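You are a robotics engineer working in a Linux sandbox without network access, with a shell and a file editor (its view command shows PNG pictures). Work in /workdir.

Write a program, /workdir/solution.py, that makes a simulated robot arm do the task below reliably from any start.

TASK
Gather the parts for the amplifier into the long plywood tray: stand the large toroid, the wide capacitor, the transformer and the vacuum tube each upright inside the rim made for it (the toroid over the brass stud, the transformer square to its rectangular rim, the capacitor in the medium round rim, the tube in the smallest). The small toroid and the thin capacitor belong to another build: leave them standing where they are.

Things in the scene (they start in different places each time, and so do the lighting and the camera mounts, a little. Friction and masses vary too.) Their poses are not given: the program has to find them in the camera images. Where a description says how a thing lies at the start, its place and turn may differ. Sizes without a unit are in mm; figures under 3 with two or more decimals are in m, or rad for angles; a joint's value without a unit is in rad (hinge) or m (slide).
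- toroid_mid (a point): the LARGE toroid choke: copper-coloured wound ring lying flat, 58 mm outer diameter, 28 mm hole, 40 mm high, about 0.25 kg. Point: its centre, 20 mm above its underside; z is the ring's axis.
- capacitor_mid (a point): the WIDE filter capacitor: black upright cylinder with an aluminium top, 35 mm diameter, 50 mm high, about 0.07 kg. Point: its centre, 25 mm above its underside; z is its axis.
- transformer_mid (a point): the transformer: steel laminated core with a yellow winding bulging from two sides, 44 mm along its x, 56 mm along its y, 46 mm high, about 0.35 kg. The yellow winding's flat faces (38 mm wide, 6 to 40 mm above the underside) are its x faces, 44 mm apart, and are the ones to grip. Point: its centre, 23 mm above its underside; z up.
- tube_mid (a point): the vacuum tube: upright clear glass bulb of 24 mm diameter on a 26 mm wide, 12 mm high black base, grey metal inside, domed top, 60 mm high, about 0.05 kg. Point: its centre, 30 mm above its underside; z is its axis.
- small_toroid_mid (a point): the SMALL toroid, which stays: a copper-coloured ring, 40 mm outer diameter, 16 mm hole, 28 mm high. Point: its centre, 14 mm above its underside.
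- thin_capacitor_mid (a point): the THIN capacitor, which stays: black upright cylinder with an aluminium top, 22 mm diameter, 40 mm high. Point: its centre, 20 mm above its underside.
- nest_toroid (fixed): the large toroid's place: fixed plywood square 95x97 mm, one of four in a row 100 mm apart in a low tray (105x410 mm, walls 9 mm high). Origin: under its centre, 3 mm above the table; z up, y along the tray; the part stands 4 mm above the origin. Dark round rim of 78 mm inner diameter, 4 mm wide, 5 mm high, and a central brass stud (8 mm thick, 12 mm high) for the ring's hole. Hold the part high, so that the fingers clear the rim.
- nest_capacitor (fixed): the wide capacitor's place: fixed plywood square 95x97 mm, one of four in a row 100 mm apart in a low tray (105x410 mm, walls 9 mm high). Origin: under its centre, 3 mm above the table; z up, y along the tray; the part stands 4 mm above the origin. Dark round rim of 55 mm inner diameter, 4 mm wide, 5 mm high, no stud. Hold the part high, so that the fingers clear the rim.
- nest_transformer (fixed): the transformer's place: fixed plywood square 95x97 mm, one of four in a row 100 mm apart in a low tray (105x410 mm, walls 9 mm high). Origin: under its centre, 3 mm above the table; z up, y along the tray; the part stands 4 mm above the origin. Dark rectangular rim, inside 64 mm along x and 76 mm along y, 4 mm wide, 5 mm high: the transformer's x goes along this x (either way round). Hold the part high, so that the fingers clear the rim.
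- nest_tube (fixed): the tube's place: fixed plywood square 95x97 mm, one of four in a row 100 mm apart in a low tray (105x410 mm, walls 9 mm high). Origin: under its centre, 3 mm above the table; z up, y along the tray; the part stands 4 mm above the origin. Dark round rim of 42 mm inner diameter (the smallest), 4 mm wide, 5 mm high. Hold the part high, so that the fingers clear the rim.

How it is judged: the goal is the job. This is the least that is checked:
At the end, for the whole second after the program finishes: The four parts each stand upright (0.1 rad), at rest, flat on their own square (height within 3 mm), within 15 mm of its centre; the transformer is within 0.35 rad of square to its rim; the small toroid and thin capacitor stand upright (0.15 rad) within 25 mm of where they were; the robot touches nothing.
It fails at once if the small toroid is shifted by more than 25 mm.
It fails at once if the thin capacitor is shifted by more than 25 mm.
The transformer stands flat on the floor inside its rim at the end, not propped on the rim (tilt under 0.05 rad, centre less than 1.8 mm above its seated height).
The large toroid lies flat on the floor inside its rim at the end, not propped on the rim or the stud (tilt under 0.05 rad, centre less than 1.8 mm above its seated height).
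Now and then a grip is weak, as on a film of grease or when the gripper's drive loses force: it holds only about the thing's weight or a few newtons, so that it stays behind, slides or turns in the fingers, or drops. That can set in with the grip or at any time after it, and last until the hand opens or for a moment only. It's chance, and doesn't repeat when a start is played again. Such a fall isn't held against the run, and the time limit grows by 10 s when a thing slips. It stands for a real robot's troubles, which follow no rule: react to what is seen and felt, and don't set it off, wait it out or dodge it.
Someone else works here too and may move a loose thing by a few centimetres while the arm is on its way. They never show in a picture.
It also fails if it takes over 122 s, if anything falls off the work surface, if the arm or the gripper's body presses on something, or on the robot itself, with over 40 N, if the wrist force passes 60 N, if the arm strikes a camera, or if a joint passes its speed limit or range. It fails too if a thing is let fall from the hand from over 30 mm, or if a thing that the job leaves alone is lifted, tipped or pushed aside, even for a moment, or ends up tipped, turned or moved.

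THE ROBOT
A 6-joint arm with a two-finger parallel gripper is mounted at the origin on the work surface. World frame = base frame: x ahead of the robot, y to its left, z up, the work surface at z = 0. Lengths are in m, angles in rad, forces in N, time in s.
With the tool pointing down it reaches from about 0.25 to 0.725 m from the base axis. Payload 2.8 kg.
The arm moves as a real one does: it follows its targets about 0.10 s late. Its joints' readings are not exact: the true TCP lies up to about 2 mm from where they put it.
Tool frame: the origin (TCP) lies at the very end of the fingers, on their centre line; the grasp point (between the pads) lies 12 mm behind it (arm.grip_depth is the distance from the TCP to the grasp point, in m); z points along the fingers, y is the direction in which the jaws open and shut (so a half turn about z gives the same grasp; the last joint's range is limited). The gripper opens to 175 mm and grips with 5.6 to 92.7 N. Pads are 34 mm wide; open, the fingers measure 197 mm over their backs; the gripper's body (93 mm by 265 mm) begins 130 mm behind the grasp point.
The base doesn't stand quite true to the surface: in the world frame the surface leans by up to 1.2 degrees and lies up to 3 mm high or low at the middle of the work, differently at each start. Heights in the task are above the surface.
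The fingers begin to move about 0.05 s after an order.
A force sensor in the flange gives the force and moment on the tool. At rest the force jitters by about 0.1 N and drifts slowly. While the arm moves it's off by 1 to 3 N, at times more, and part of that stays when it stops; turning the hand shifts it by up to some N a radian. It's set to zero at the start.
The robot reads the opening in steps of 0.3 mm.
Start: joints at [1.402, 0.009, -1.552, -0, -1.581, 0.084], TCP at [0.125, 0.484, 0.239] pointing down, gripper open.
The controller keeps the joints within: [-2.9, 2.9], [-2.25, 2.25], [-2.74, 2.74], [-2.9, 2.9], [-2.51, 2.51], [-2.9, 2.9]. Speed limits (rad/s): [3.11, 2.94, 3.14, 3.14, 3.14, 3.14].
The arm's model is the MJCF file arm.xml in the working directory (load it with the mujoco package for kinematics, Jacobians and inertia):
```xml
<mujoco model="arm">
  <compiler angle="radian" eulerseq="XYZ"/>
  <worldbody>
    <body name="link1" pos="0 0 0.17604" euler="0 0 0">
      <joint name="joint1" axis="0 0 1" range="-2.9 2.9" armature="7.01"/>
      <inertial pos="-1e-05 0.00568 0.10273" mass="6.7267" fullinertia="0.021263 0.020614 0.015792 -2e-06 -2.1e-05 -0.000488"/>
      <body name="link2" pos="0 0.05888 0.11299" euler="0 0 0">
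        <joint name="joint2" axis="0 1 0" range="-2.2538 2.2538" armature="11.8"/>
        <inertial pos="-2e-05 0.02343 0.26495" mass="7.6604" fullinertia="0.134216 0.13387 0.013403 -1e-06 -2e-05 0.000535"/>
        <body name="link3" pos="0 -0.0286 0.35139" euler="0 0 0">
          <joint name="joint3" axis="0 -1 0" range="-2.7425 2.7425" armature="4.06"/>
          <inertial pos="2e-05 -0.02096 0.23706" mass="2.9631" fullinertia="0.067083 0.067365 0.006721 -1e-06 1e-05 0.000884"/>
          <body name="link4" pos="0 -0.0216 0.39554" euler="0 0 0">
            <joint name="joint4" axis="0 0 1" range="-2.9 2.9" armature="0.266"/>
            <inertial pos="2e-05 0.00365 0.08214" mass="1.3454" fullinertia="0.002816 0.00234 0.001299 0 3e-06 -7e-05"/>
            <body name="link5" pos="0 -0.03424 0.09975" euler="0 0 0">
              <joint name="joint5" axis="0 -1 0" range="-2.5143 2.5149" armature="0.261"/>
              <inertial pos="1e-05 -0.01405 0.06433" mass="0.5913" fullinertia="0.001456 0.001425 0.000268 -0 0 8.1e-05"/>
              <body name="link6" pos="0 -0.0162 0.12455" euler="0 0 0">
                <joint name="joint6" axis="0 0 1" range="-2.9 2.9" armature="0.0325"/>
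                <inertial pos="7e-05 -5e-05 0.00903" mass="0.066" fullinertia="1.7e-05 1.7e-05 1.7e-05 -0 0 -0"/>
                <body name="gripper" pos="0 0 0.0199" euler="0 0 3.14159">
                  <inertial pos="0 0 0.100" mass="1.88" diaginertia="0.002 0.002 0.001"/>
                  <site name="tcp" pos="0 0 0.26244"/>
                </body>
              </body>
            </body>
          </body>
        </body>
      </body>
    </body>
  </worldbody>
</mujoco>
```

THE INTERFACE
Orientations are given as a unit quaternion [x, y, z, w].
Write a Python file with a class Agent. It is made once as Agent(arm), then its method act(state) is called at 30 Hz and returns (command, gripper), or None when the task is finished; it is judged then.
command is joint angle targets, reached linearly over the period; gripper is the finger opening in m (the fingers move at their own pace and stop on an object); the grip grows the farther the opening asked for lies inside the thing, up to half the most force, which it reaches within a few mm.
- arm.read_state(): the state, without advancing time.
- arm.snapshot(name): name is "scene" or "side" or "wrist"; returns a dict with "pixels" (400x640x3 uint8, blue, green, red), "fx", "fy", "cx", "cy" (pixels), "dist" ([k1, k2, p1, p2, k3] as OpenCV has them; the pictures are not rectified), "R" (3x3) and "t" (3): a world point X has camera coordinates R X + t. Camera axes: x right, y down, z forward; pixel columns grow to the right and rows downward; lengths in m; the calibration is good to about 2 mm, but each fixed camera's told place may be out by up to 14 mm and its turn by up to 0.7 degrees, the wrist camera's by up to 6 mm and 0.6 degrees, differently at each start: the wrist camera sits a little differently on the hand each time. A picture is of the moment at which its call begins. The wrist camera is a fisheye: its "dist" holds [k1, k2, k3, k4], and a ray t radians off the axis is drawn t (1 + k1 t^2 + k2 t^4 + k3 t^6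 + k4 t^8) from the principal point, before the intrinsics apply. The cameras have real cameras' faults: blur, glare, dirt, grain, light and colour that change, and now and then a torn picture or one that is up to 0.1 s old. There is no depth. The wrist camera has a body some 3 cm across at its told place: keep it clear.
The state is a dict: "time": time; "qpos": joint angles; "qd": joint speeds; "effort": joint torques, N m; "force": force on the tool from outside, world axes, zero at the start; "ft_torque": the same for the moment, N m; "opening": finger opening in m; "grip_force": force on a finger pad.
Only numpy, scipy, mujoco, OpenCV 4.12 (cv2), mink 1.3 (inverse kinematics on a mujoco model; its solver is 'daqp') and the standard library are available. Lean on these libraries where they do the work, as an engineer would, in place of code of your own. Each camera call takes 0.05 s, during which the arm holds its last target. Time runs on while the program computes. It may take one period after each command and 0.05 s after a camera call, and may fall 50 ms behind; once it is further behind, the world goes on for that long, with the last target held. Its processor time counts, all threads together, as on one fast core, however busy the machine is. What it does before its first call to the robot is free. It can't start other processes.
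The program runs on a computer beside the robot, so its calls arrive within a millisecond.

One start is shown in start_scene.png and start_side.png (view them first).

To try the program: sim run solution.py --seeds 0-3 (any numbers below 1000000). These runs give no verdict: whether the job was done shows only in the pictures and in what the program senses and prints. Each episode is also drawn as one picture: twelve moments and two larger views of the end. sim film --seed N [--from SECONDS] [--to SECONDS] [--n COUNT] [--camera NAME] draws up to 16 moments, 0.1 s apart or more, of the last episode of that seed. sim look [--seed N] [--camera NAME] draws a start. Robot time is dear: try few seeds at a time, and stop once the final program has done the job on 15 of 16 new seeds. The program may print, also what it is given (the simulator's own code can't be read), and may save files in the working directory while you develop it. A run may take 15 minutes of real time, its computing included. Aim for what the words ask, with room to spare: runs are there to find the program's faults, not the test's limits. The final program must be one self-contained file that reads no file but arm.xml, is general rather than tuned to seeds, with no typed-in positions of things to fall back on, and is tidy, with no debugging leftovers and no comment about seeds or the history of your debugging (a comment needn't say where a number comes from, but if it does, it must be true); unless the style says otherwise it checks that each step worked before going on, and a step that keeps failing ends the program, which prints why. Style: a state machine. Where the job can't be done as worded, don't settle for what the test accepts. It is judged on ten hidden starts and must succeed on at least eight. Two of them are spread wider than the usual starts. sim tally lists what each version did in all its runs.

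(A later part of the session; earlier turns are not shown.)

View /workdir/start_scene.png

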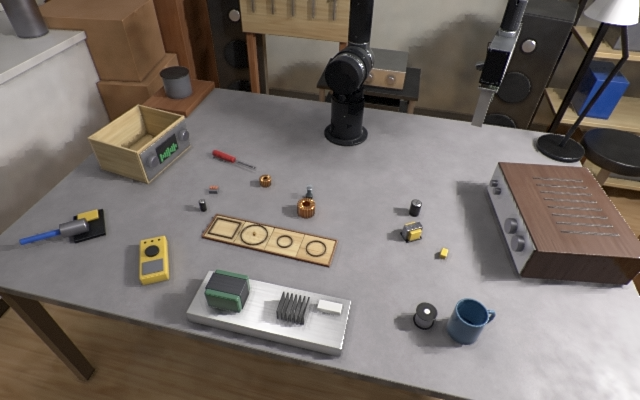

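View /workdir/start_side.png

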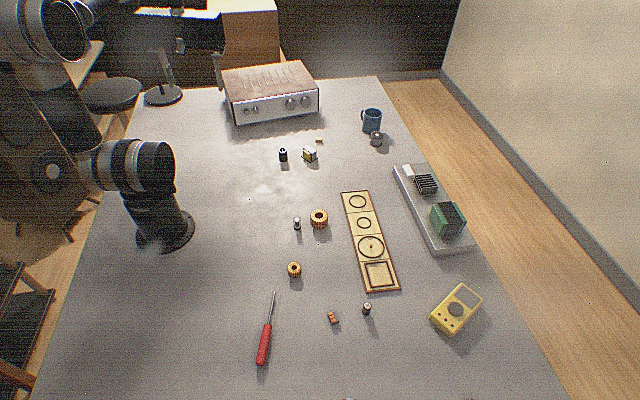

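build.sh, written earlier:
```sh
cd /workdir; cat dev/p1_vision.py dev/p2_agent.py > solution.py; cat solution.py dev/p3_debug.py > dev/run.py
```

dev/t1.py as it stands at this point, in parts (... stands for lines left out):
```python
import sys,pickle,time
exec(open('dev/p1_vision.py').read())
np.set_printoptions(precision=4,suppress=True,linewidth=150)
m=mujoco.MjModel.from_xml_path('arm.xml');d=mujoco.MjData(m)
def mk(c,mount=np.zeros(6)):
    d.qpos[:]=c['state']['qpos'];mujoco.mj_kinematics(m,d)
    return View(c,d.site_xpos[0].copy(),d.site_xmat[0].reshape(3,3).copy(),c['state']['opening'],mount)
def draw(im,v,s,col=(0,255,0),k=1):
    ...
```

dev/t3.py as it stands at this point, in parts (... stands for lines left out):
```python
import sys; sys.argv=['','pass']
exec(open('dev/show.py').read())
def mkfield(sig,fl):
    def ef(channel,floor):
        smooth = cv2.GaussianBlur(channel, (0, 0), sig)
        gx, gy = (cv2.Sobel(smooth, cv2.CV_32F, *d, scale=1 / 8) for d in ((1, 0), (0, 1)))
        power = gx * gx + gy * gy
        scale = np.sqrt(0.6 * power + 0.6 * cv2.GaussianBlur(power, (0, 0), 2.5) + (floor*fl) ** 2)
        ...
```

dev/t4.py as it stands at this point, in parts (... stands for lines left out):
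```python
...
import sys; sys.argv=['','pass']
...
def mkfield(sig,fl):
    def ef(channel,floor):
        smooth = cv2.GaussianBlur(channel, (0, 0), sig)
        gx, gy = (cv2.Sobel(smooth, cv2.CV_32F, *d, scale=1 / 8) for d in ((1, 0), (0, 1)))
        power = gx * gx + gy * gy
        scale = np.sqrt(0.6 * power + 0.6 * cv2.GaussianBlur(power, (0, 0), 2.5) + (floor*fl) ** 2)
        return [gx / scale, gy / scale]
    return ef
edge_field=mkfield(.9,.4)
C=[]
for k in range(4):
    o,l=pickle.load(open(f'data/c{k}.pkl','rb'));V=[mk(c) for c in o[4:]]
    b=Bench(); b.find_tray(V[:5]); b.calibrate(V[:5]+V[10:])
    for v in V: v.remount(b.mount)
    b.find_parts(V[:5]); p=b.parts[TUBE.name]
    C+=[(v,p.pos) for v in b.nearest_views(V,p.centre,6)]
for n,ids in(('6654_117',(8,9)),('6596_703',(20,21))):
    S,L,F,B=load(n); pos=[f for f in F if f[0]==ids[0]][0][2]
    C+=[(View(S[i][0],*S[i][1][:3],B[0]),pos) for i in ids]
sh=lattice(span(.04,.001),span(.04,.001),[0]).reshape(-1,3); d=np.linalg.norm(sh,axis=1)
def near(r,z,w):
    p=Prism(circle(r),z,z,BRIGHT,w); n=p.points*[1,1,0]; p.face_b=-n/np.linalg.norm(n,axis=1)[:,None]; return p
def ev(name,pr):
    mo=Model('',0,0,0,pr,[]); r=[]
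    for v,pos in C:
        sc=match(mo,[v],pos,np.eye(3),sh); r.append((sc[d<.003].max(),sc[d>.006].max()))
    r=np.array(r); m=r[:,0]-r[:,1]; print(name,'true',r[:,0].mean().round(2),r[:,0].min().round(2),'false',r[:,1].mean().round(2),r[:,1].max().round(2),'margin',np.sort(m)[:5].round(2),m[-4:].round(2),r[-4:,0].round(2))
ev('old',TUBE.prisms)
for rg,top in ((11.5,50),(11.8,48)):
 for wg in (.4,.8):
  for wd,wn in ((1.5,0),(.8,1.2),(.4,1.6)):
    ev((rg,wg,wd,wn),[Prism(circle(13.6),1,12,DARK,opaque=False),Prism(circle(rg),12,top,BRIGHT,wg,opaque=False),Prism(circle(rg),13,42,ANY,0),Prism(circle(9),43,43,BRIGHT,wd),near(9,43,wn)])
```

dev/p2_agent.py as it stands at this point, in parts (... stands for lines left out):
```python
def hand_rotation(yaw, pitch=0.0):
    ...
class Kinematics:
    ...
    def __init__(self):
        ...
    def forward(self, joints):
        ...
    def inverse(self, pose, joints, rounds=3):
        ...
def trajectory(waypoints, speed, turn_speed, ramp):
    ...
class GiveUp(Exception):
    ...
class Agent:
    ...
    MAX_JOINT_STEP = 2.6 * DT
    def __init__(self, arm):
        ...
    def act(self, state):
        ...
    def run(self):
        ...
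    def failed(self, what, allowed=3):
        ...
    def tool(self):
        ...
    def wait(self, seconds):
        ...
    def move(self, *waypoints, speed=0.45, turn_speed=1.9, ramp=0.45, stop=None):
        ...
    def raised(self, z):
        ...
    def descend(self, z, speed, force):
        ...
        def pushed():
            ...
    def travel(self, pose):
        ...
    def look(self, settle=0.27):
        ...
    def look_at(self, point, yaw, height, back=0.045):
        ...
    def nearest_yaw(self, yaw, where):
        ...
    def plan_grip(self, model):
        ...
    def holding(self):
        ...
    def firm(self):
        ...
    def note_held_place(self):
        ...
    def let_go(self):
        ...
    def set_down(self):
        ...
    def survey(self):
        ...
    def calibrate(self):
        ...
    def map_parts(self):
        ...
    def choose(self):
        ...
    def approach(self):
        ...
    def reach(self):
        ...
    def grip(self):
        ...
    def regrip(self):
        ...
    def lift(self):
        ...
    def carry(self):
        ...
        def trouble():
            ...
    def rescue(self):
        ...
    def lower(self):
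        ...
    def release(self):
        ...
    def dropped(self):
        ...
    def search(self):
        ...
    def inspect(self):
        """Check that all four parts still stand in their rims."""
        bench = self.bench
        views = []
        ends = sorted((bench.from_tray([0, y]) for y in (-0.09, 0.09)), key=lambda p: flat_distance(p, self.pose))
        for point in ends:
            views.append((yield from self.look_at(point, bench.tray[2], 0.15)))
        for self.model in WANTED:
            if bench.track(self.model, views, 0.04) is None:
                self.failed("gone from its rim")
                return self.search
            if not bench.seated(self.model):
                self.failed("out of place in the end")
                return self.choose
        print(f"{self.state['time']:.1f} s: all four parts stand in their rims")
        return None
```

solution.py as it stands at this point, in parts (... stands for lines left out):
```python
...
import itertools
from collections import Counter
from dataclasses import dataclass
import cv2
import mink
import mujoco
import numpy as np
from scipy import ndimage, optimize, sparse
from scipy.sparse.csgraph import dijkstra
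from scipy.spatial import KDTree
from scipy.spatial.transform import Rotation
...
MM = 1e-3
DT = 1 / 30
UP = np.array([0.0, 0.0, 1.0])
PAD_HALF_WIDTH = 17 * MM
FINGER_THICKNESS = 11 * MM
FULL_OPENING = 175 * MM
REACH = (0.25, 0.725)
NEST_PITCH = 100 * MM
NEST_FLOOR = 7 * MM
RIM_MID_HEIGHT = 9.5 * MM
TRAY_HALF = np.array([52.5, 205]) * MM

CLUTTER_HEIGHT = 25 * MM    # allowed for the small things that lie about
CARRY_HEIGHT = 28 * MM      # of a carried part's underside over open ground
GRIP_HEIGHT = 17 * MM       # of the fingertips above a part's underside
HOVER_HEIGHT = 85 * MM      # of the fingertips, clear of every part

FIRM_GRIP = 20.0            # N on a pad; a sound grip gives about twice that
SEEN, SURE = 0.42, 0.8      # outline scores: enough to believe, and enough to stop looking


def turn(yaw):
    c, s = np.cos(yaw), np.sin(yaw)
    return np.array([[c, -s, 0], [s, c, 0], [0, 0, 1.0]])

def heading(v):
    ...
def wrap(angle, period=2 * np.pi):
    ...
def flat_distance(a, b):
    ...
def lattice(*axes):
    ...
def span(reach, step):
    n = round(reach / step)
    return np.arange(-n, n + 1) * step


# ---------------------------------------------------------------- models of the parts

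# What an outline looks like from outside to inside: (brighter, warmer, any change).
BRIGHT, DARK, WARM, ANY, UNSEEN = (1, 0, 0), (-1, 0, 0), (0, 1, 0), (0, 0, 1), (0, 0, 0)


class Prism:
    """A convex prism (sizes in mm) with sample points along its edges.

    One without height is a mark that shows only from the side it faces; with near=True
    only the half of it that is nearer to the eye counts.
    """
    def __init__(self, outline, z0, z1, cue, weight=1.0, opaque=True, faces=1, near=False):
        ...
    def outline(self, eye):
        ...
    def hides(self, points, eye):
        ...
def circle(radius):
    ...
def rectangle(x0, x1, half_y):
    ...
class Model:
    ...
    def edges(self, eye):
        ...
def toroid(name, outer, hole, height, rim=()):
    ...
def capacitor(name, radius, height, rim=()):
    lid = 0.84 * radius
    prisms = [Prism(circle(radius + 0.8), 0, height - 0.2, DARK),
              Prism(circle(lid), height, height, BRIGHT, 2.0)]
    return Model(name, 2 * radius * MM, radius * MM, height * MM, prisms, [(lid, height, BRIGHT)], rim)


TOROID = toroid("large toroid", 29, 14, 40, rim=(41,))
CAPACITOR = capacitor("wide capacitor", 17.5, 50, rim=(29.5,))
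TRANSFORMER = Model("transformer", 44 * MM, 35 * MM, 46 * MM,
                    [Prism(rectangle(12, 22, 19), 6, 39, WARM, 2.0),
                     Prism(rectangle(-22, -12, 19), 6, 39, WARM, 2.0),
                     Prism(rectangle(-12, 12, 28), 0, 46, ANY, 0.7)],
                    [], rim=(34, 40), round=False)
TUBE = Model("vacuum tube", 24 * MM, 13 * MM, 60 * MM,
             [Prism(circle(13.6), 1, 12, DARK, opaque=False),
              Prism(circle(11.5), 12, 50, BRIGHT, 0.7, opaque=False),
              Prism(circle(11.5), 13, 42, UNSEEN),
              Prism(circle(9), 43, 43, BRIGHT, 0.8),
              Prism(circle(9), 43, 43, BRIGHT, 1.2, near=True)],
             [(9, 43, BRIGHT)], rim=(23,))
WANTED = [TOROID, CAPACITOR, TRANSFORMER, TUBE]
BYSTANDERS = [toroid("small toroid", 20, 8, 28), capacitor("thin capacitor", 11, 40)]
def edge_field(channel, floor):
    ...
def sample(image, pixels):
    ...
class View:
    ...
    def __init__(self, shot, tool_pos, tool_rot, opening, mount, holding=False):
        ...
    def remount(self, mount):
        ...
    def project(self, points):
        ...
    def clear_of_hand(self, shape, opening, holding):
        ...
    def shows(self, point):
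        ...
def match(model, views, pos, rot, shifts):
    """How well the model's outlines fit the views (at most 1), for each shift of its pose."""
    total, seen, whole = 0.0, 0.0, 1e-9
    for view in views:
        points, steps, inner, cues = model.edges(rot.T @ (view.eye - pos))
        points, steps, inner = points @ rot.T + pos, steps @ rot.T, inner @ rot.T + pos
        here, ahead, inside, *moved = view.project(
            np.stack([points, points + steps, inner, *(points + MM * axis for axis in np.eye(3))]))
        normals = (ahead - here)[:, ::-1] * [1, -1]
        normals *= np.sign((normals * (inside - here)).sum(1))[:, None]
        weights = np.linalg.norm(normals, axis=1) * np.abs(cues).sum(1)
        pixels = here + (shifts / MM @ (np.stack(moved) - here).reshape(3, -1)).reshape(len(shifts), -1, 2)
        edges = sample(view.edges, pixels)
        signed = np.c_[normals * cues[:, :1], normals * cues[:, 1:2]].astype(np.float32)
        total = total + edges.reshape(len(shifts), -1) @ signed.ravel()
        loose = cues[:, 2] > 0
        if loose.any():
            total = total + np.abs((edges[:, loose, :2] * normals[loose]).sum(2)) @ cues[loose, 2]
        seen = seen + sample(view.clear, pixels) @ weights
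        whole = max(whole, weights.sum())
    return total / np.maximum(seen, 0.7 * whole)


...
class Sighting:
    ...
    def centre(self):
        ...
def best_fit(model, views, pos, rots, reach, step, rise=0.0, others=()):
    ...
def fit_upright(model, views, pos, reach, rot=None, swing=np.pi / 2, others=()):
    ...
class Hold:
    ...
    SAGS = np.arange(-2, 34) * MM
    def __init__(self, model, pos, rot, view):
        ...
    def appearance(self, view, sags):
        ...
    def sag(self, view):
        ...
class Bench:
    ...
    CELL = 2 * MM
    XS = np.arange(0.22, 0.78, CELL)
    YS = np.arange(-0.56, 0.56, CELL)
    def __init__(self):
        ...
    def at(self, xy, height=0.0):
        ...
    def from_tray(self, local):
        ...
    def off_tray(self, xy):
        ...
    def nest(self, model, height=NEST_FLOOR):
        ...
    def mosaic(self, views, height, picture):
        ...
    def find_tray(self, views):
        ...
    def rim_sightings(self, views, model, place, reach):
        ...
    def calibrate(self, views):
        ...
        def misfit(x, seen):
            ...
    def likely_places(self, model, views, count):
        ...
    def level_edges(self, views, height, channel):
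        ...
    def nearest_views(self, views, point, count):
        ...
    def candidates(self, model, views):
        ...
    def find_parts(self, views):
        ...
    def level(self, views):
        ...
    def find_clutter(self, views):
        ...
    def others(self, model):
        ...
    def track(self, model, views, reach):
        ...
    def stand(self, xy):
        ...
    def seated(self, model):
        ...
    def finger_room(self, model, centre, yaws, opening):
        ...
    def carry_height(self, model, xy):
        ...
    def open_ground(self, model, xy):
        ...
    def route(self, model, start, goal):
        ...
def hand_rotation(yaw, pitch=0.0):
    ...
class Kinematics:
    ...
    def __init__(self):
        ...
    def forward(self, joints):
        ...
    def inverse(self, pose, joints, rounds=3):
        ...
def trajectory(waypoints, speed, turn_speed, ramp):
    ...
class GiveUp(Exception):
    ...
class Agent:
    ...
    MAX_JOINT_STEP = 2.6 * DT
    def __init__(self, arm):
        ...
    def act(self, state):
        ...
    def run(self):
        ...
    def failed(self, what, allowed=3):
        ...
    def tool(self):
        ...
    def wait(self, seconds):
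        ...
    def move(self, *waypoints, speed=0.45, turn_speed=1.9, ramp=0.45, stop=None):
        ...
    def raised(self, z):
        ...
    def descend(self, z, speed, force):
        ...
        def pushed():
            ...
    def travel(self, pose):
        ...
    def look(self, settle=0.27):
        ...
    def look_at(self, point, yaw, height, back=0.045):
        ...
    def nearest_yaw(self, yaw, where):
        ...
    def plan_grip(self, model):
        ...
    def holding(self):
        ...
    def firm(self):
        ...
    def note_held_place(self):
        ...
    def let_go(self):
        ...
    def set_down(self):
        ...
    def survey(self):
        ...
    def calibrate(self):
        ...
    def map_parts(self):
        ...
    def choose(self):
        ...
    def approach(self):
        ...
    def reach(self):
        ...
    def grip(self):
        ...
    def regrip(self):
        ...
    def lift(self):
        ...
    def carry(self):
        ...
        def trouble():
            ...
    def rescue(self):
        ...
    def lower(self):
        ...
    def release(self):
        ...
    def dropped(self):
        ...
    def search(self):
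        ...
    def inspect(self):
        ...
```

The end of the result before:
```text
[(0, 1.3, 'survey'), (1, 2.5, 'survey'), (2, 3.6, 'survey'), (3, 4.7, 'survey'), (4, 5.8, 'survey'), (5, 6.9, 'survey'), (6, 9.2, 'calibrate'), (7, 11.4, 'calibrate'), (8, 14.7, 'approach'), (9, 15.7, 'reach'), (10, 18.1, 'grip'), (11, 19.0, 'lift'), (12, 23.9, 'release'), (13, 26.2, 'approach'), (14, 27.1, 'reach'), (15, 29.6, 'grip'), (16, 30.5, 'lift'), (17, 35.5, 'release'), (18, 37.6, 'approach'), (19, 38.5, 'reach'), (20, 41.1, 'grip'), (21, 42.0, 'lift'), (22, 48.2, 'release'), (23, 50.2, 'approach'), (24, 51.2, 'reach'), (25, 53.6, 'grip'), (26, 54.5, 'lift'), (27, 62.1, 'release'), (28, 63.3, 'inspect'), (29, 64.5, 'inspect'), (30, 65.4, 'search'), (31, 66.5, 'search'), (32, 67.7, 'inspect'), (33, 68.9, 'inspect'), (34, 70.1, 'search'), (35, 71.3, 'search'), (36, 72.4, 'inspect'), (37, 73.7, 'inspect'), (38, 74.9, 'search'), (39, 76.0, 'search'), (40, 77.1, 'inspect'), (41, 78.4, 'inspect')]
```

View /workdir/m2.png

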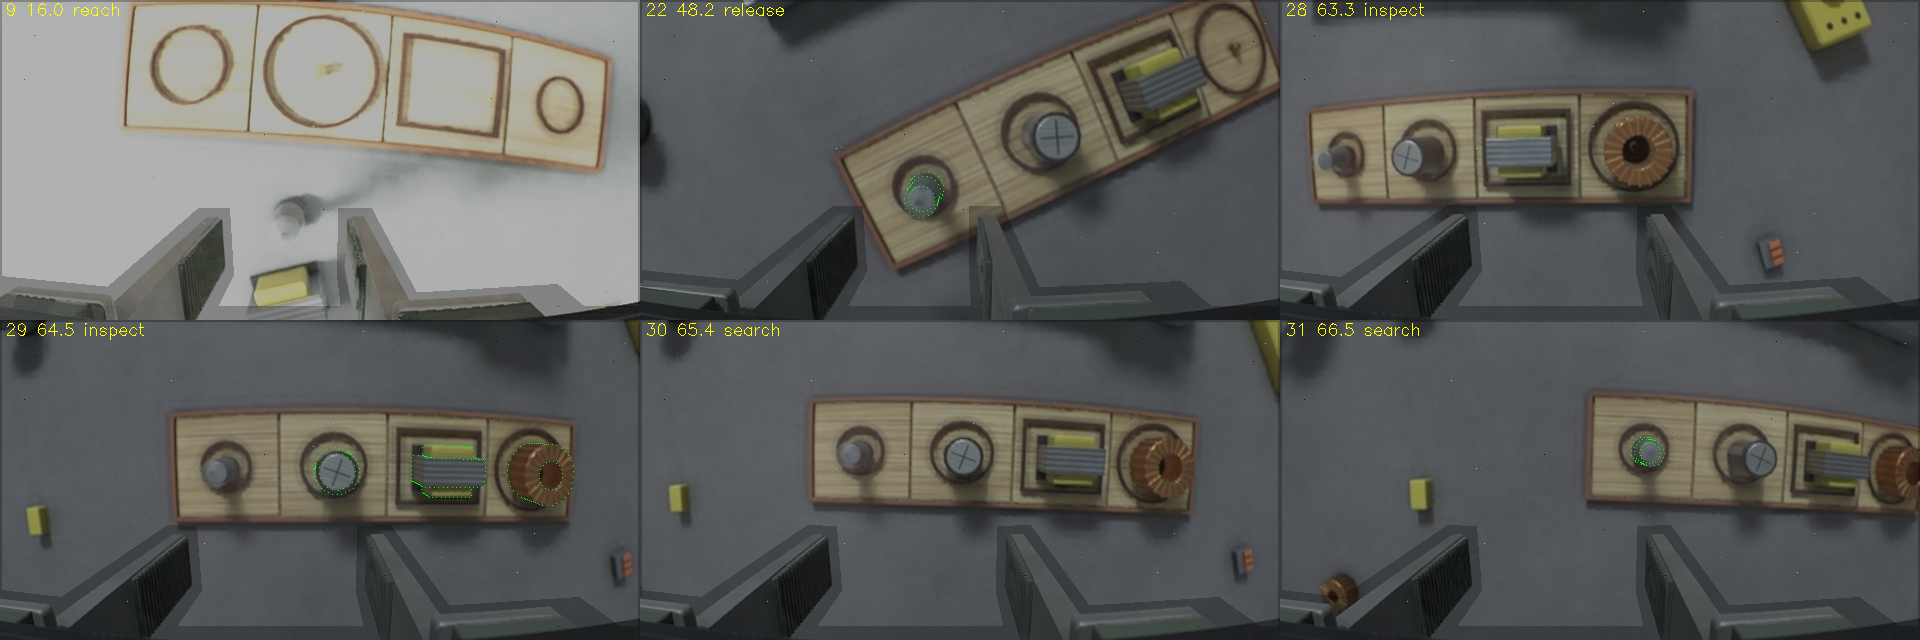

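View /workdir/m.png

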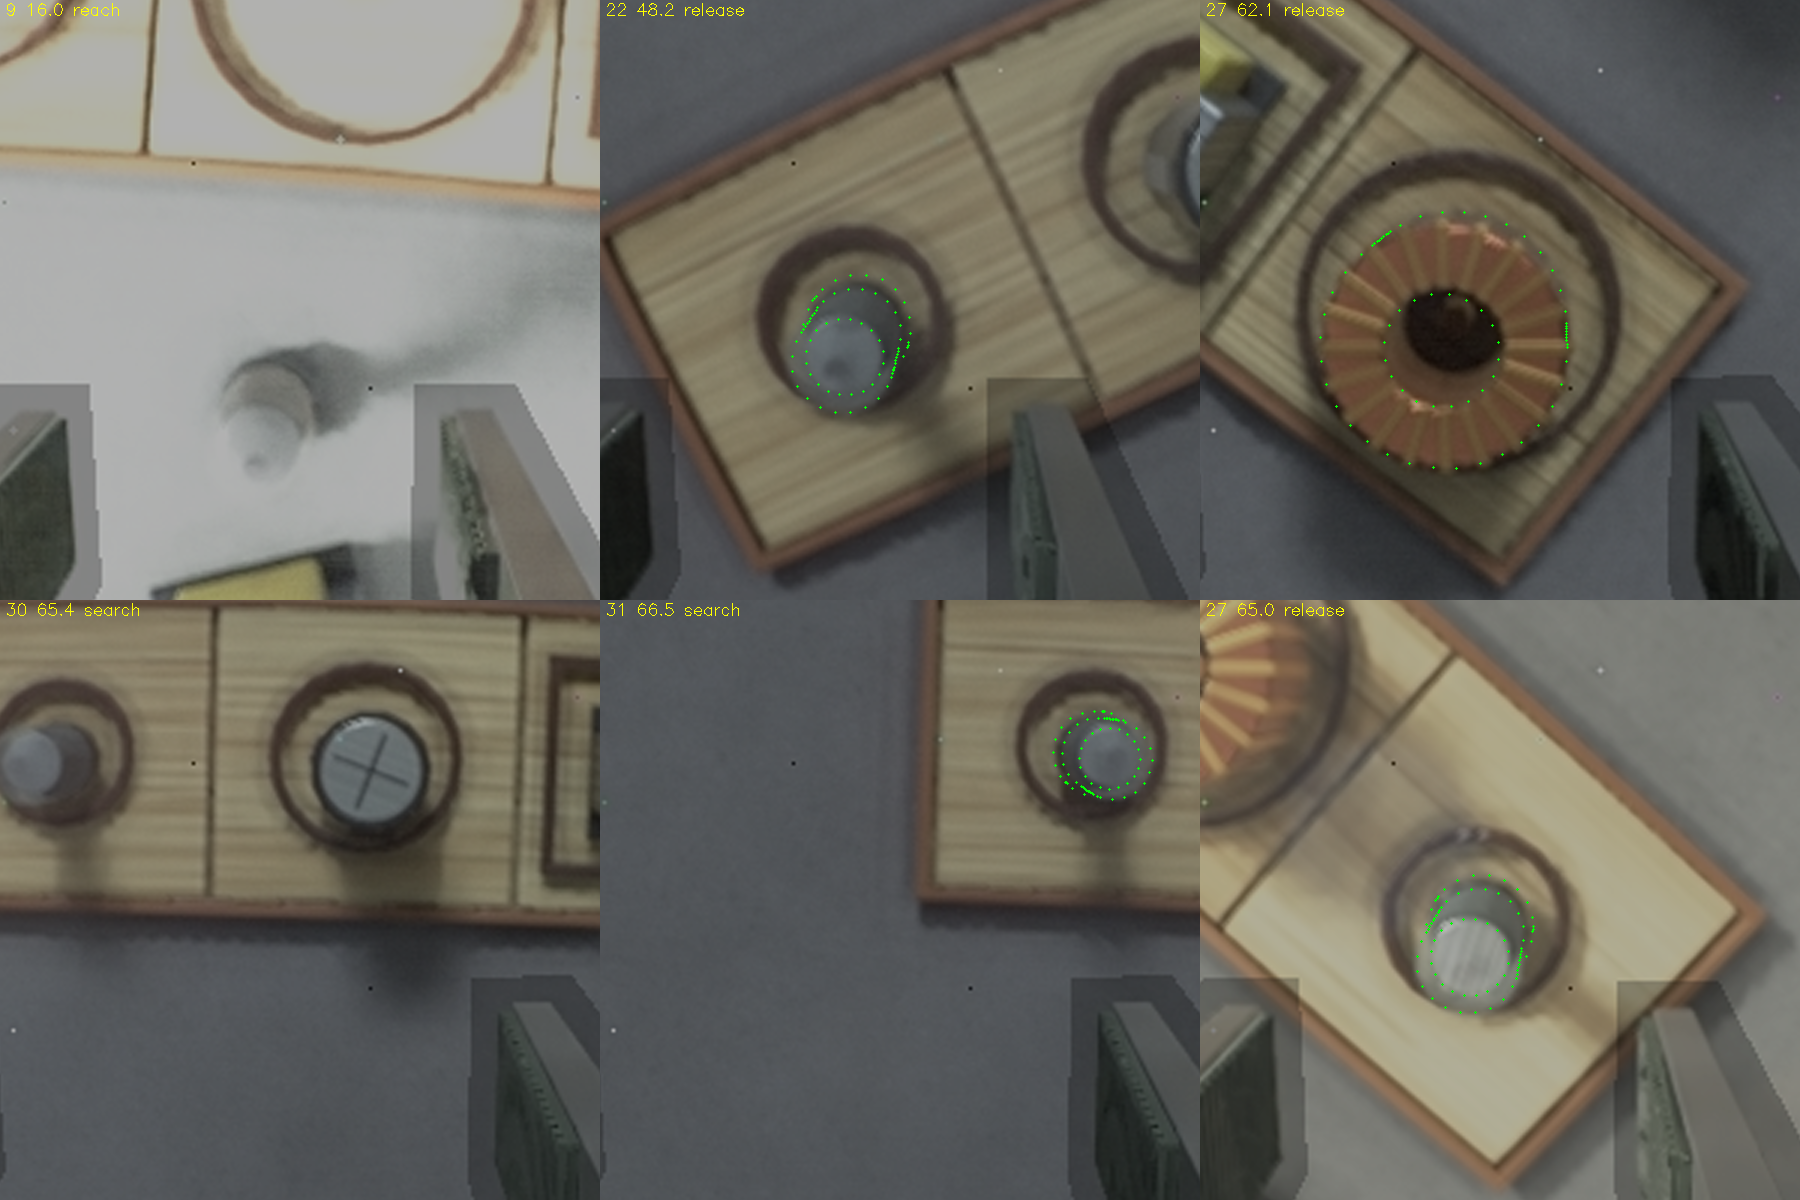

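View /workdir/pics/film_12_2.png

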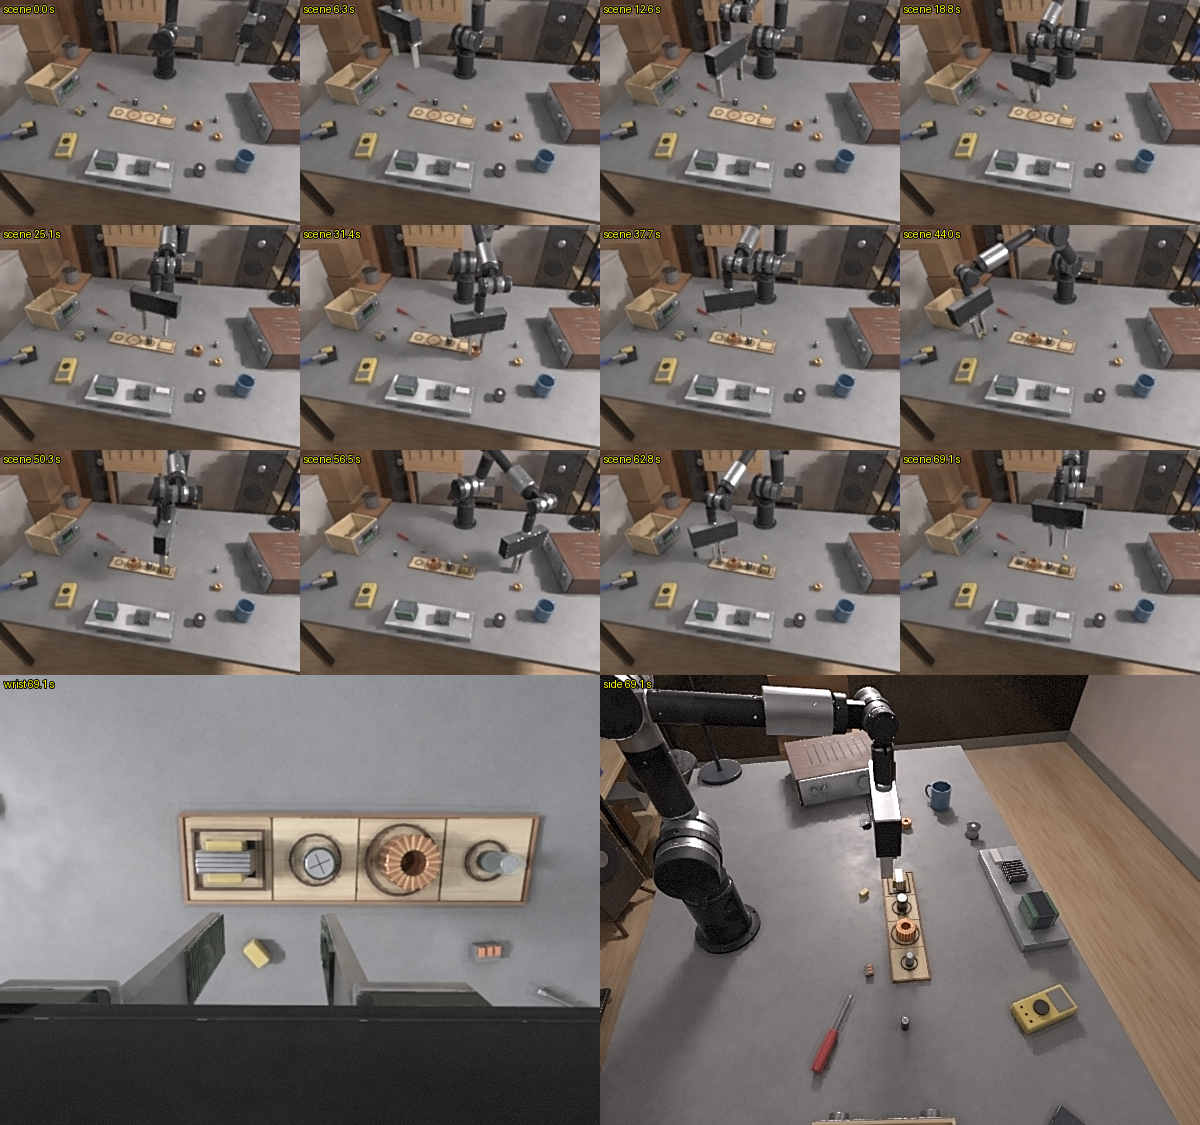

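```bash
cd /workdir; cat > dev/t5.py <<'E'
__name__='x'
import sys,glob,copy; sys.argv=['','pass']
exec(open('dev/t1.py').read().replace("exec(open('dev/p1_vision.py').read())","exec(open('dev/show.py').read())"))
C=[]
for f in sorted(glob.glob('data/r_*.pkl')):
    S,L,F,B=pickle.load(open(f,'rb')); T=[x for x in F if x[1]==TUBE.name]
    if not T: continue
    grips=[i for i,s in enumerate(S) if s[3]=='grip' and s[1][2]<.028]
    g0=grips[0] if grips else 10; g1=grips[-1]+2 if grips else 999
    for i,s in enumerate(S[:34]):
        if s[3] in('grip','lift') or g0<=i<g1: continue
        pos=T[0][2] if i<g0 else T[-1][2]
        v=View(s[0],*s[1][:3],B[0]); u=v.project(pos+[0,0,.03])
        if v.shows(pos) and v.shows(pos+[0,0,.06]) and abs(u[0]-320)<230 and u[1]>25: C.append((v,pos,f[7:11]+('b' if i<g0 else 'n')+('S' if i<8 else 'C')))
print(len(C))
def half(p,sign):
    p=copy.deepcopy(p); o=p.outline
    def out(eye,o=o,p=p):
        d=(p.points[:,:2]@eye[:2])/np.linalg.norm(eye[:2])/np.linalg.norm(p.points[:,:2],axis=1)
        return o(eye)&{1:d>.3,0:abs(d)<=.3,-1:d<-.3}[sign]
    p.outline=out; return p
occ=Prism(circle(11.5),13,42,UNSEEN)
G={}
for cn,cue in (('lum',BRIGHT),('warm',WARM),('any',ANY)):
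    for nm,p,ss in (('base',Prism(circle(13.6),1,12,cue,opaque=False),(1,0)),('glass',Prism(circle(11.5),12,50,cue,opaque=False),(1,0,-1)),('disc',Prism(circle(9),43,43,cue),(1,0,-1)),('pip',Prism(circle(2.5),58,58,cue),(None,))):
        for sg in ss: G[f'{nm}{sg}{cn}']=Model('',0,0,0,[p if sg is None else half(p,sg),occ],[])
sh=lattice(span(.001,.0005),span(.001,.0005),[0]).reshape(-1,3)
tags=sorted({c[2] for c in C}); print(' '*14,' '.join(tags))
for k,mo in G.items():
    r={t:[] for t in tags}
    for v,pos,t in C:
        try: r[t].append(match(mo,[v],pos,np.eye(3),sh).mean())
        except Exception as e: pass
    print(f'{k:14s}',' '.join(f'{np.mean(r[t]):6.2f}' for t in tags))
E
python dev/t5.py 2>/dev/null
```

```text
43
               5210bC 5210bS 5210nC 6596bC 6596bS 6596nC 6654bC 6654bS 6749bC 6749bS 6749nC
base1lum        -0.71  -0.73  -0.63  -0.67  -0.92  -0.63  -0.74  -0.91  -0.70  -0.94  -0.43
base0lum        -0.13  -0.51  -0.41   0.07  -0.37   0.02  -0.51  -0.77  -0.58  -0.55  -0.53
glass1lum        0.50   0.30   0.51   0.81   0.78   0.13   0.56   0.43   0.62   0.64   0.64
glass0lum        0.28   0.01   0.23   0.68   0.63   0.35   0.01  -0.17  -0.19   0.26   0.26
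glass-1lum       0.46   0.17   0.38   0.78   0.86   0.07   0.08   0.20   0.23   0.43   0.50
disc1lum         0.92   0.95   0.89   0.84   0.94   0.92   0.77   0.87   0.91   0.95   0.90
disc0lum         0.72   0.84   0.54   0.69   0.83   0.57  -0.14   0.58   0.47   0.78   0.62
disc-1lum        0.36   0.85   0.44   0.49   0.61   0.67  -0.24   0.37   0.48   0.59   0.26
pipNonelum      -0.46  -0.24  -0.44  -0.49  -0.31  -0.54  -0.70  -0.11  -0.28  -0.20  -0.33
base1warm       -0.11  -0.10  -0.68   0.19  -0.11  -0.59   0.15   0.10   0.34   0.08  -0.40
base0warm        0.07  -0.00  -0.78   0.15   0.11  -0.76   0.23   0.18   0.39   0.30  -0.77
glass1warm       0.18   0.03  -0.74   0.12   0.29  -0.85   0.41   0.19   0.53   0.48  -0.83
glass0warm       0.05  -0.10  -0.82   0.04   0.04  -0.85   0.12   0.05   0.23   0.23  -0.87
glass-1warm     -0.10  -0.03  -0.75   0.01   0.01  -0.87   0.02   0.01   0.12   0.12  -0.75
disc1warm        0.00  -0.08  -0.24  -0.16  -0.11  -0.53  -0.38  -0.12  -0.37  -0.10  -0.42
disc0warm       -0.09  -0.27  -0.65  -0.24  -0.21  -0.65  -0.10  -0.07  -0.11   0.06  -0.66
disc-1warm      -0.06  -0.24  -0.61  -0.17  -0.23  -0.62  -0.08  -0.06  -0.06   0.07  -0.60
pipNonewarm      0.04   0.03   0.02  -0.06  -0.10  -0.10  -0.03  -0.02  -0.00   0.01  -0.09
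base1any         0.77   0.75   0.74   0.77   0.92   0.69   0.76   0.91   0.75   0.94   0.58
base0any         0.55   0.79   0.57   0.56   0.59   0.64   0.59   0.86   0.59   0.59   0.66
glass1any        0.63   0.60   0.63   0.81   0.79   0.50   0.65   0.62   0.70   0.70   0.75
glass0any        0.61   0.70   0.60   0.69   0.69   0.67   0.38   0.56   0.43   0.48   0.62
glass-1any       0.58   0.45   0.67   0.78   0.86   0.78   0.33   0.40   0.55   0.51   0.62
disc1any         0.92   0.95   0.90   0.84   0.94   0.92   0.79   0.87   0.91   0.96   0.90
disc0any         0.73   0.84   0.61   0.69   0.83   0.59   0.56   0.58   0.64   0.78   0.69
disc-1any        0.59   0.85   0.65   0.54   0.62   0.68   0.46   0.45   0.62   0.68   0.58
pipNoneany       0.55   0.45   0.49   0.58   0.57   0.60   0.71   0.26   0.49   0.45   0.48
```

```bash
cd /workdir; sed -i 's/weights = np.linalg.norm(normals, axis=1) \* np.abs(cues).sum(1)/weights = np.linalg.norm(normals, axis=1) * np.maximum(cues, -cues * [1, 0, 0]).sum(1)/' dev/p1_vision.py; sh dev/build.sh
python - <<'E'
s=open('dev/t5.py').read()
s=s[:s.index('def half')]+'''
sh=lattice(span(.04,.001),span(.04,.001),[0]).reshape(-1,3); d=np.linalg.norm(sh,axis=1)
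tags=sorted({c[2] for c in C}); print(' '*34,' '.join(f'{t:9s}' for t in tags))
def ev(name,pr):
    mo=Model('',0,0,0,pr,[]); r={t:[] for t in tags}
    for v,pos,t in C:
        sc=match(mo,[v],pos,np.eye(3),sh); r[t].append((sc[d<.003].max(),sc[d>.006].max()))
    print(f'{str(name):34s}',' '.join('%.2f/%.2f'%(np.min(r[t],0)[0],min(a-b for a,b in r[t])) for t in tags), 'fmax %.2f'%max(b for t in tags for a,b in r[t]))
ev('old',TUBE.prisms)
for wg,wgn,wd,wn,wp,cold in ((.3,.7,.6,1.4,1.5,.3),(.3,.7,.6,1.4,0,.3),(.3,.7,.6,1.4,3,.3),(.15,.8,.3,1.6,2,.3),(.3,1,.3,2,2,.4),(.4,.5,.3,2,2,.3)):
    ev((wg,wgn,wd,wn,wp,cold),[Prism(circle(13.6),1,12,DARK,opaque=False),Prism(circle(11.5),12,50,(wg,-cold,0),opaque=False),Prism(circle(11.5),12,12,BRIGHT,wgn,near=True),Prism(circle(11.5),13,42,UNSEEN),Prism(circle(9),43,43,BRIGHT,wd),Prism(circle(9),43,43,BRIGHT,wn,near=True),Prism(circle(2.5),58,58,DARK,wp)])
'''
open('dev/t6.py','w').write(s)
E
python dev/t6.py
```

```text
43
                                   5210bC    5210bS    5210nC    6596bC    6596bS    6596nC    6654bC    6654bS    6749bC    6749bS    6749nC   
old                                0.61/0.24 0.49/0.22 0.53/0.24 0.63/0.31 0.68/0.36 0.48/0.05 0.39/0.11 0.44/0.21 0.66/0.30 0.70/0.34 0.57/0.13 fmax 0.47
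(0.3, 0.7, 0.6, 1.4, 1.5, 0.3)     0.64/0.31 0.52/0.27 0.68/0.37 0.65/0.36 0.66/0.29 0.62/0.26 0.50/0.24 0.46/0.22 0.62/0.29 0.63/0.31 0.69/0.29 fmax 0.41
(0.3, 0.7, 0.6, 1.4, 0, 0.3)       0.61/0.26 0.52/0.23 0.74/0.38 0.63/0.29 0.69/0.30 0.64/0.21 0.45/0.16 0.47/0.19 0.69/0.34 0.70/0.32 0.74/0.26 fmax 0.50
(0.3, 0.7, 0.6, 1.4, 3, 0.3)       0.64/0.33 0.52/0.26 0.65/0.34 0.67/0.37 0.57/0.30 0.60/0.26 0.53/0.31 0.45/0.19 0.56/0.21 0.57/0.31 0.62/0.31 fmax 0.40
(0.15, 0.8, 0.3, 1.6, 2, 0.3)      0.65/0.34 0.52/0.25 0.73/0.36 0.64/0.32 0.59/0.26 0.63/0.29 0.57/0.32 0.44/0.21 0.61/0.23 0.60/0.30 0.67/0.30 fmax 0.40
(0.3, 1, 0.3, 2, 2, 0.4)           0.65/0.35 0.52/0.25 0.74/0.39 0.67/0.34 0.63/0.29 0.64/0.27 0.56/0.29 0.46/0.18 0.60/0.22 0.61/0.25 0.71/0.32 fmax 0.43
(0.4, 0.5, 0.3, 2, 2, 0.3)         0.63/0.31 0.51/0.26 0.69/0.35 0.68/0.35 0.63/0.30 0.61/0.27 0.54/0.29 0.45/0.20 0.59/0.24 0.61/0.30 0.67/0.28 fmax 0.42
```

```bash
cd /workdir; python - <<'E'
s=open('dev/p1_vision.py').read()
def rep(a,b):
    global s
    assert a in s,a
    s=s.replace(a,b)
rep('''              Prism(circle(11.5), 12, 50, BRIGHT, 0.7, opaque=False),
              Prism(circle(11.5), 13, 42, UNSEEN),
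              Prism(circle(9), 43, 43, BRIGHT, 0.8),
              Prism(circle(9), 43, 43, BRIGHT, 1.2, near=True)],''','''              Prism(circle(11.5), 12, 50, GLASS, 0.3, opaque=False),
              Prism(circle(11.5), 12, 12, BRIGHT, 0.8, near=True),
              Prism(circle(11.5), 13, 42, UNSEEN),
              Prism(circle(9), 43, 43, BRIGHT, 0.4),
              Prism(circle(9), 43, 43, BRIGHT, 1.8, near=True),
              Prism(circle(2.5), 58, 58, DARK, 1.5)],''')
rep("(0, 0, 1), (0, 0, 0)\n","(0, 0, 1), (0, 0, 0)\nGLASS = (1, -1, 0)      # being colder is a bonus: it shows against the plywood only\n")
rep("SEEN, SURE = 0.42, 0.8 ","SEEN, SURE = 0.4, 0.8  ")
open('dev/p1_vision.py','w').write(s)
s=open('dev/p2_agent.py').read()
rep('''            if bench.track(self.model, views, 0.04) is None:''','''            if bench.track(self.model, bench.nearest_views(views, bench.nest(self.model), 1), 0.04) is None:''')
open('dev/p2_agent.py','w').write(s)
E
sh dev/build.sh; sim run dev/run.py --seeds 0,4,5,6,7,8 | tee log.txt | grep -v -E " (choose|reach|grip) "
```

```text
seed 0: ran (67.33 s, 2.06 s of it while the program computed)
  peaks (forces smoothed over 0.04 s; joint_speed as a share of its limit): {'wrist_N': 10.18, 'joint_speed': 0.8}
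  printed:
    11.5 map_parts mount [ 0.0012 -0.005  -0.0005 -0.0013 -0.0054 -0.0002] plane [ 0.0012 -0.0039  0.0086] tray [ 0.6654 -0.0117 -0.0983] {'large tor': ([0.491, 0.47], 0.66), 'wide capa': ([0.577, 0.406], 0.71), 'transform': ([0.495, 0.068], 0.84), 'vacuum tu': ([0.562, 0.065], 0.63), 'small tor': ([0.471, 0.213], 0.98), 'thin capa': ([0.583, -0.358], 0.79)}
    13.1 approach  [cuum tube 0.66 d=[ 0.5 -1. ]] [ansformer 0.82 d=[0.  0.5]]
    18.6 lift  sag 0.0 like 0.78 far 0.30
    22.1 lower early -0.4
    23.8 release  [cuum tube 0.67 d=[-0.5 -1. ] nest=[-0.5 -1. ]]
    25.7 approach  [ansformer 0.89 d=[0.5 0. ]]
    31.3 lift  sag 0.0 like 0.95 far 0.50
    34.0 lower early 0.1
    35.5 release  [ansformer 0.83 d=[ 0.5 -1. ] nest=[ 0.5 -1. ]]
    37.5 approach  [capacitor 0.78 d=[-0.5 -0.5]] [ge toroid 0.62 d=[-1.5 -0.5]]
    43.4 lift  sag 0.0 like 0.96 far 0.14
    46.5 lower early -0.3
    48.2 release  [capacitor 0.65 d=[ 0. -1.] nest=[ 0.  -1.2]]
    50.1 approach  [ge toroid 0.77 d=[ 1.  -1.5]]
    55.6 lift  sag 0.0 like 0.82 far 0.13
    59.8 lower early -0.5
    61.4 release  [ge toroid 0.64 d=[ 0.5 -0.5] nest=[ 0.5 -0.5]]
    65.8 s: all four parts stand in their rims
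    63.3 inspect  [ge toroid 0.81 d=[ 0.  -0.5] nest=[ 0.5 -1. ]] [capacitor 0.60 d=[0.  1.5] nest=[0.  0.3]] [ansformer 0.64 d=[1. 0.] nest=[ 1.5 -1. ]] [cuum tube 0.63 d=[0. 0.] nest=[-0.5 -1. ]]
    data/r_6654_117.pkl
seed 4: ran (78.06 s, 1.81 s of it while the program computed)
  peaks (forces smoothed over 0.04 s; joint_speed as a share of its limit): {'wrist_N': 9.55, 'joint_speed': 0.66}
  printed:
    11.5 map_parts mount [ 0.0022  0.0004 -0.0021  0.0009 -0.0006 -0.0037] plane [-0.0001 -0.0138 -0.0009] tray [ 0.69   -0.0323 -0.0842] {'large tor': ([0.513, -0.022], 1.0), 'wide capa': ([0.441, 0.277], 0.87), 'transform': ([0.572, 0.245], 0.87), 'vacuum tu': ([0.401, 0.393], 0.56), 'small tor': ([0.561, -0.357], 1.02), 'thin capa': ([0.461, 0.062], 0.74)}
    12.9 approach  [ge toroid 0.95 d=[1. 0.]]
    18.9 s: large toroid: slipped out of the fingers
    19.1 search  [ge toroid 0.97 d=[-0.5  0.5]]
    22.0 approach  [ge toroid 0.94 d=[0.  0.5]]
    26.9 lift  sag 0.0 like 0.80 far 0.26
    29.4 lower early 0.3
    31.0 release  [ge toroid 0.62 d=[-0.5  2. ] nest=[-0.5  2.1]]
    32.9 approach  [ansformer 0.93 d=[-1.   0.5]]
    39.6 lift  sag 0.0 like 0.96 far 0.46
    42.6 lower early 1.0
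    44.1 release  [ansformer 0.88 d=[0.5 0.5] nest=[0.6 0.5]]
    46.0 approach  [capacitor 0.89 d=[0.5 0.5]] [cuum tube 0.50 d=[ 1.5 -0.5]]
    51.9 lift  sag 0.0 like 0.97 far 0.31
    56.5 lower early 1.5
    57.9 release  [capacitor 0.68 d=[-0.5 -0.5] nest=[-0.4 -0.5]]
    59.8 approach  [cuum tube 0.55 d=[-1.   0.5]]
    67.1 lift  sag 0.001 like 0.91 far 0.17
    70.8 lower early 1.1
    72.3 release  [cuum tube 0.74 d=[-0.5 -1. ] nest=[-0.4 -1. ]]
    76.7 s: all four parts stand in their rims
    74.1 inspect  [ge toroid 0.75 d=[ 1.  -2.5] nest=[ 0.5 -0.4]] [capacitor 0.71 d=[ 0.5 -1.5] nest=[ 0.1 -2. ]] [ansformer 0.88 d=[ 1.  -0.5] nest=[ 1.6 -0. ]] [cuum tube 0.76 d=[0.5 0. ] nest=[ 0.1 -1. ]]
    data/r_6900_322.pkl
seed 5: ran (65.73 s, 1.76 s of it while the program computed)
  peaks (forces smoothed over 0.04 s; joint_speed as a share of its limit): {'wrist_N': 10.38, 'joint_speed': 0.75}
  printed:
    11.5 map_parts mount [ 0.0058  0.001   0.0079 -0.0006  0.0016 -0.0025] plane [-0.002  -0.0022  0.0164] tray [ 0.677  -0.0316 -0.0435] {'large tor': ([0.425, 0.101], 1.0), 'wide capa': ([0.545, -0.253], 0.91), 'transform': ([0.647, 0.259], 0.87), 'vacuum tu': ([0.436, -0.271], 0.63), 'small tor': ([0.411, 0.377], 1.0), 'thin capa': ([0.452, -0.018], 0.76)}
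    12.9 approach  [capacitor 0.92 d=[ 1.  -0.5]] [cuum tube 0.65 d=[0.5 0.5]]
    18.6 lift  sag 0.0 like 0.93 far 0.18
    21.3 lower early 0.2
    22.9 release  [capacitor 0.79 d=[-0.5 -0.5] nest=[-0.5 -0.5]]
    24.8 approach  [ge toroid 0.93 d=[0.5 0.5]] [capacitor 0.89 d=[ 0.5 -0.5]]
    30.2 lift  sag 0.0 like 0.87 far 0.18
    33.1 lower early 0.2
    34.7 release  [ge toroid 0.71 d=[0.5 0.5] nest=[0.5 0.5]]
    36.6 approach  [ansformer 0.90 d=[-2.  0.]] [ge toroid 0.90 d=[ 0. -2.] nest=[ 0.5 -1.5]]
    41.7 lift  sag 0.0 like 0.96 far 0.49
    46.1 lower early 0.1
    47.6 release  [ansformer 0.88 d=[-0.5  0.5] nest=[-0.5  0.5]]
    49.5 approach  [cuum tube 0.63 d=[ 0.5 -2. ]]
    55.0 lift  sag 0.0 like 0.98 far 0.31
    58.6 lower early 0.4
    60.2 release  [cuum tube 0.66 d=[-1.  0.] nest=[-1.  0.]]
    64.4 s: all four parts stand in their rims
    62.0 inspect  [ge toroid 0.78 d=[0.  1.5] nest=[ 0.5 -0. ]] [capacitor 0.71 d=[0.5 0.5] nest=[0. 0.]] [ansformer 0.87 d=[0. 0.] nest=[-0.5  0.5]] [cuum tube 0.78 d=[0.5 0. ] nest=[-0.5  0. ]]
    data/r_6769_316.pkl
seed 6: ran (66.18 s, 1.75 s of it while the program computed)
  peaks (forces smoothed over 0.04 s; joint_speed as a share of its limit): {'wrist_N': 10.51, 'joint_speed': 0.64}
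  printed:
    11.3 map_parts mount [-0.0012 -0.0018  0.0005 -0.0014 -0.002   0.0002] plane [ 0.0037 -0.0187  0.0038] tray [ 0.6488 -0.09   -0.0275] {'large tor': ([0.518, -0.18], 0.98), 'wide capa': ([0.497, 0.287], 0.7), 'transform': ([0.521, 0.435], 0.87), 'vacuum tu': ([0.545, 0.025], 0.62), 'small tor': ([0.39, -0.364], 0.98), 'thin capa': ([0.455, 0.336], 0.6)}
    12.8 approach  [ge toroid 0.94 d=[1.  0.5]]
    18.2 lift  sag 0.0 like 0.75 far 0.18
    20.6 lower early 0.4
    22.1 release  [ge toroid 0.66 d=[-2.   1.5] nest=[-2.   1.6]]
    24.1 approach  [cuum tube 0.73 d=[ 1.  -0.5]] [ge toroid 0.91 d=[ 3.5 -2.5] nest=[ 1.5 -0.9]]
    29.3 lift  sag 0.0 like 0.87 far 0.35
    32.7 lower early 0.4
    34.3 release  [cuum tube 0.79 d=[-0.5  0. ] nest=[-0.4  0.2]]
    36.2 approach  [capacitor 0.76 d=[ 0.  -0.5]] [ansformer 0.87 d=[-1.5 -2. ]] [capacitor 0.78 d=[ 0.  -0.5]]
    42.2 lift  sag 0.0 like 0.92 far 0.12
    45.2 lower early 0.7
    46.8 release  [capacitor 0.69 d=[-1.   0.5] nest=[-0.9  0.4]]
    48.7 approach  [ansformer 0.85 d=[ 0.5 -0.5]] [capacitor 0.80 d=[0.5 0. ]]
    54.1 lift  sag 0.0 like 0.91 far 0.49
    58.5 lower early 0.8
    60.1 release  [ansformer 0.84 d=[ 0.  -0.5] nest=[ 0.  -0.7]]
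    64.8 s: all four parts stand in their rims
    61.9 inspect  [ge toroid 0.81 d=[-1.   1.5] nest=[0.5 0.6]] [capacitor 0.72 d=[0.5 0.5] nest=[-0.4  0.9]] [ansformer 0.85 d=[ 1. -1.] nest=[ 1.  -1.7]] [cuum tube 0.69 d=[ 0.5 -1. ] nest=[ 0.1 -0.8]]
    data/r_6487_900.pkl
seed 7: ran (67.47 s, 1.82 s of it while the program computed)
  peaks (forces smoothed over 0.04 s; joint_speed as a share of its limit): {'wrist_N': 9.79, 'joint_speed': 0.64}
  printed:
    11.6 map_parts mount [-0.0014  0.0039 -0.0018  0.003  -0.0025  0.0002] plane [0.0005 0.0024 0.0128] tray [ 0.6782  0.0544 -0.056 ] {'large tor': ([0.483, -0.102], 1.02), 'wide capa': ([0.556, -0.133], 0.93), 'transform': ([0.464, -0.458], 0.91), 'vacuum tu': ([0.432, 0.136], 0.53), 'small tor': ([0.548, -0.313], 1.02), 'thin capa': ([0.492, 0.369], 0.64)}
    13.1 approach  [capacitor 0.84 d=[1. 0.]] [ge toroid 0.99 d=[0.5 0.5]] [ll toroid 1.02 d=[1.  0.5]]
    19.8 lift  sag 0.0 like 0.97 far 0.12
    22.9 lower early 1.5
    24.4 release  [capacitor 0.76 d=[-0.5  0. ] nest=[-0.4 -0. ]]
    26.3 approach  [cuum tube 0.62 d=[ 0.  -0.5]]
    31.7 lift  sag 0.0 like 0.97 far 0.30
    34.8 lower early 0.9
    36.3 release  [cuum tube 0.77 d=[-0.5  0. ] nest=[-0.5 -0.1]]
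    38.2 approach  [ge toroid 0.97 d=[0.5 0. ]]
    43.4 lift  sag 0.0 like 0.83 far 0.16
    45.9 lower early 1.1
    47.4 release  [ge toroid 0.67 d=[-0.5  0. ] nest=[-0.4  0.1]]
    49.4 approach  [ansformer 0.92 d=[-0.5  0. ]] [ll toroid 1.01 d=[-0.5  0. ]]
    55.0 lift  sag 0.0 like 0.97 far 0.38
    60.5 lower early 4.1
    61.4 release  [ansformer 0.90 d=[ 0.  -1.5] nest=[-0.2 -1.5]]
    66.1 s: all four parts stand in their rims
    63.2 inspect  [ge toroid 0.87 d=[ 0.  -0.5] nest=[-0.4 -0.4]] [capacitor 0.81 d=[ 0.5 -0.5] nest=[ 0.1 -0.5]] [ansformer 0.89 d=[0.5 0. ] nest=[ 0.3 -1.5]] [cuum tube 0.79 d=[0.5 0. ] nest=[ 0.  -0.1]]
    data/r_6782_544.pkl
seed 8: ran (69.04 s, 1.84 s of it while the program computed)
  peaks (forces smoothed over 0.04 s; joint_speed as a share of its limit): {'wrist_N': 11.53, 'joint_speed': 0.65}; upsets: ['toroid was moved 16 mm at 14.6 s']
  printed:
    11.4 map_parts mount [ 0.0008  0.0036  0.0089  0.0027 -0.0029 -0.0022] plane [ 0.0002 -0.0108 -0.004 ] tray [ 0.6218 -0.0359  0.0561] {'large tor': ([0.588, -0.42], 1.01), 'wide capa': ([0.405, -0.426], 0.87), 'transform': ([0.421, 0.318], 0.88), 'vacuum tu': ([0.572, 0.38], 0.53), 'small tor': ([0.45, -0.107], 1.01), 'thin capa': ([0.448, -0.184], 0.69)}
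    12.9 approach  [ge toroid 0.99 d=[ 9.  15.5]] [capacitor 0.93 d=[1.  1.5]]
    18.8 lift  sag 0.0 like 0.87 far 0.17
    22.7 lower early 1.1
    24.2 release  [ge toroid 0.72 d=[1. 1.] nest=[1.1 1. ]]
    26.2 approach  [ansformer 0.93 d=[-0.5  0.5]]
    31.7 lift  sag 0.0 like 0.97 far 0.39
    34.7 lower early 0.2
    36.3 release  [ansformer 0.88 d=[1. 0.] nest=[ 1.  -0.1]]
    38.2 approach  [cuum tube 0.62 d=[-1.5  1. ]]
    44.5 lift  sag 0.001 like 0.94 far 0.20
    49.1 lower early -0.9
    50.7 release  [cuum tube 0.87 d=[ 0.  -0.5] nest=[ 0.  -0.5]]
    52.7 approach  [capacitor 0.83 d=[ 0.  -0.5]]
    58.5 lift  sag 0.0 like 0.98 far 0.14
    61.8 lower early 1.2
    63.3 release  [capacitor 0.73 d=[0. 1.] nest=[0.1 1. ]]
    67.7 s: all four parts stand in their rims
    65.2 inspect  [ge toroid 0.82 d=[-0.5 -2. ] nest=[ 0.6 -1. ]] [capacitor 0.78 d=[ 0.5 -1.5] nest=[ 0.6 -0.5]] [ansformer 0.83 d=[ 0.  -0.5] nest=[ 1.  -0.6]] [cuum tube 0.72 d=[0. 0.] nest=[ 0.  -0.5]]
    data/r_6218_359.pkl
seed 0 drawn, picture: /workdir/pics/film_18_0.png
seed 4 drawn, picture: /workdir/pics/film_18_4.png
seed 5 drawn, picture: /workdir/pics/film_18_5.png
seed 6 drawn, picture: /workdir/pics/film_18_6.png
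seed 7 drawn, picture: /workdir/pics/film_18_7.png
seed 8 drawn, picture: /workdir/pics/film_18_8.png
6 run
```

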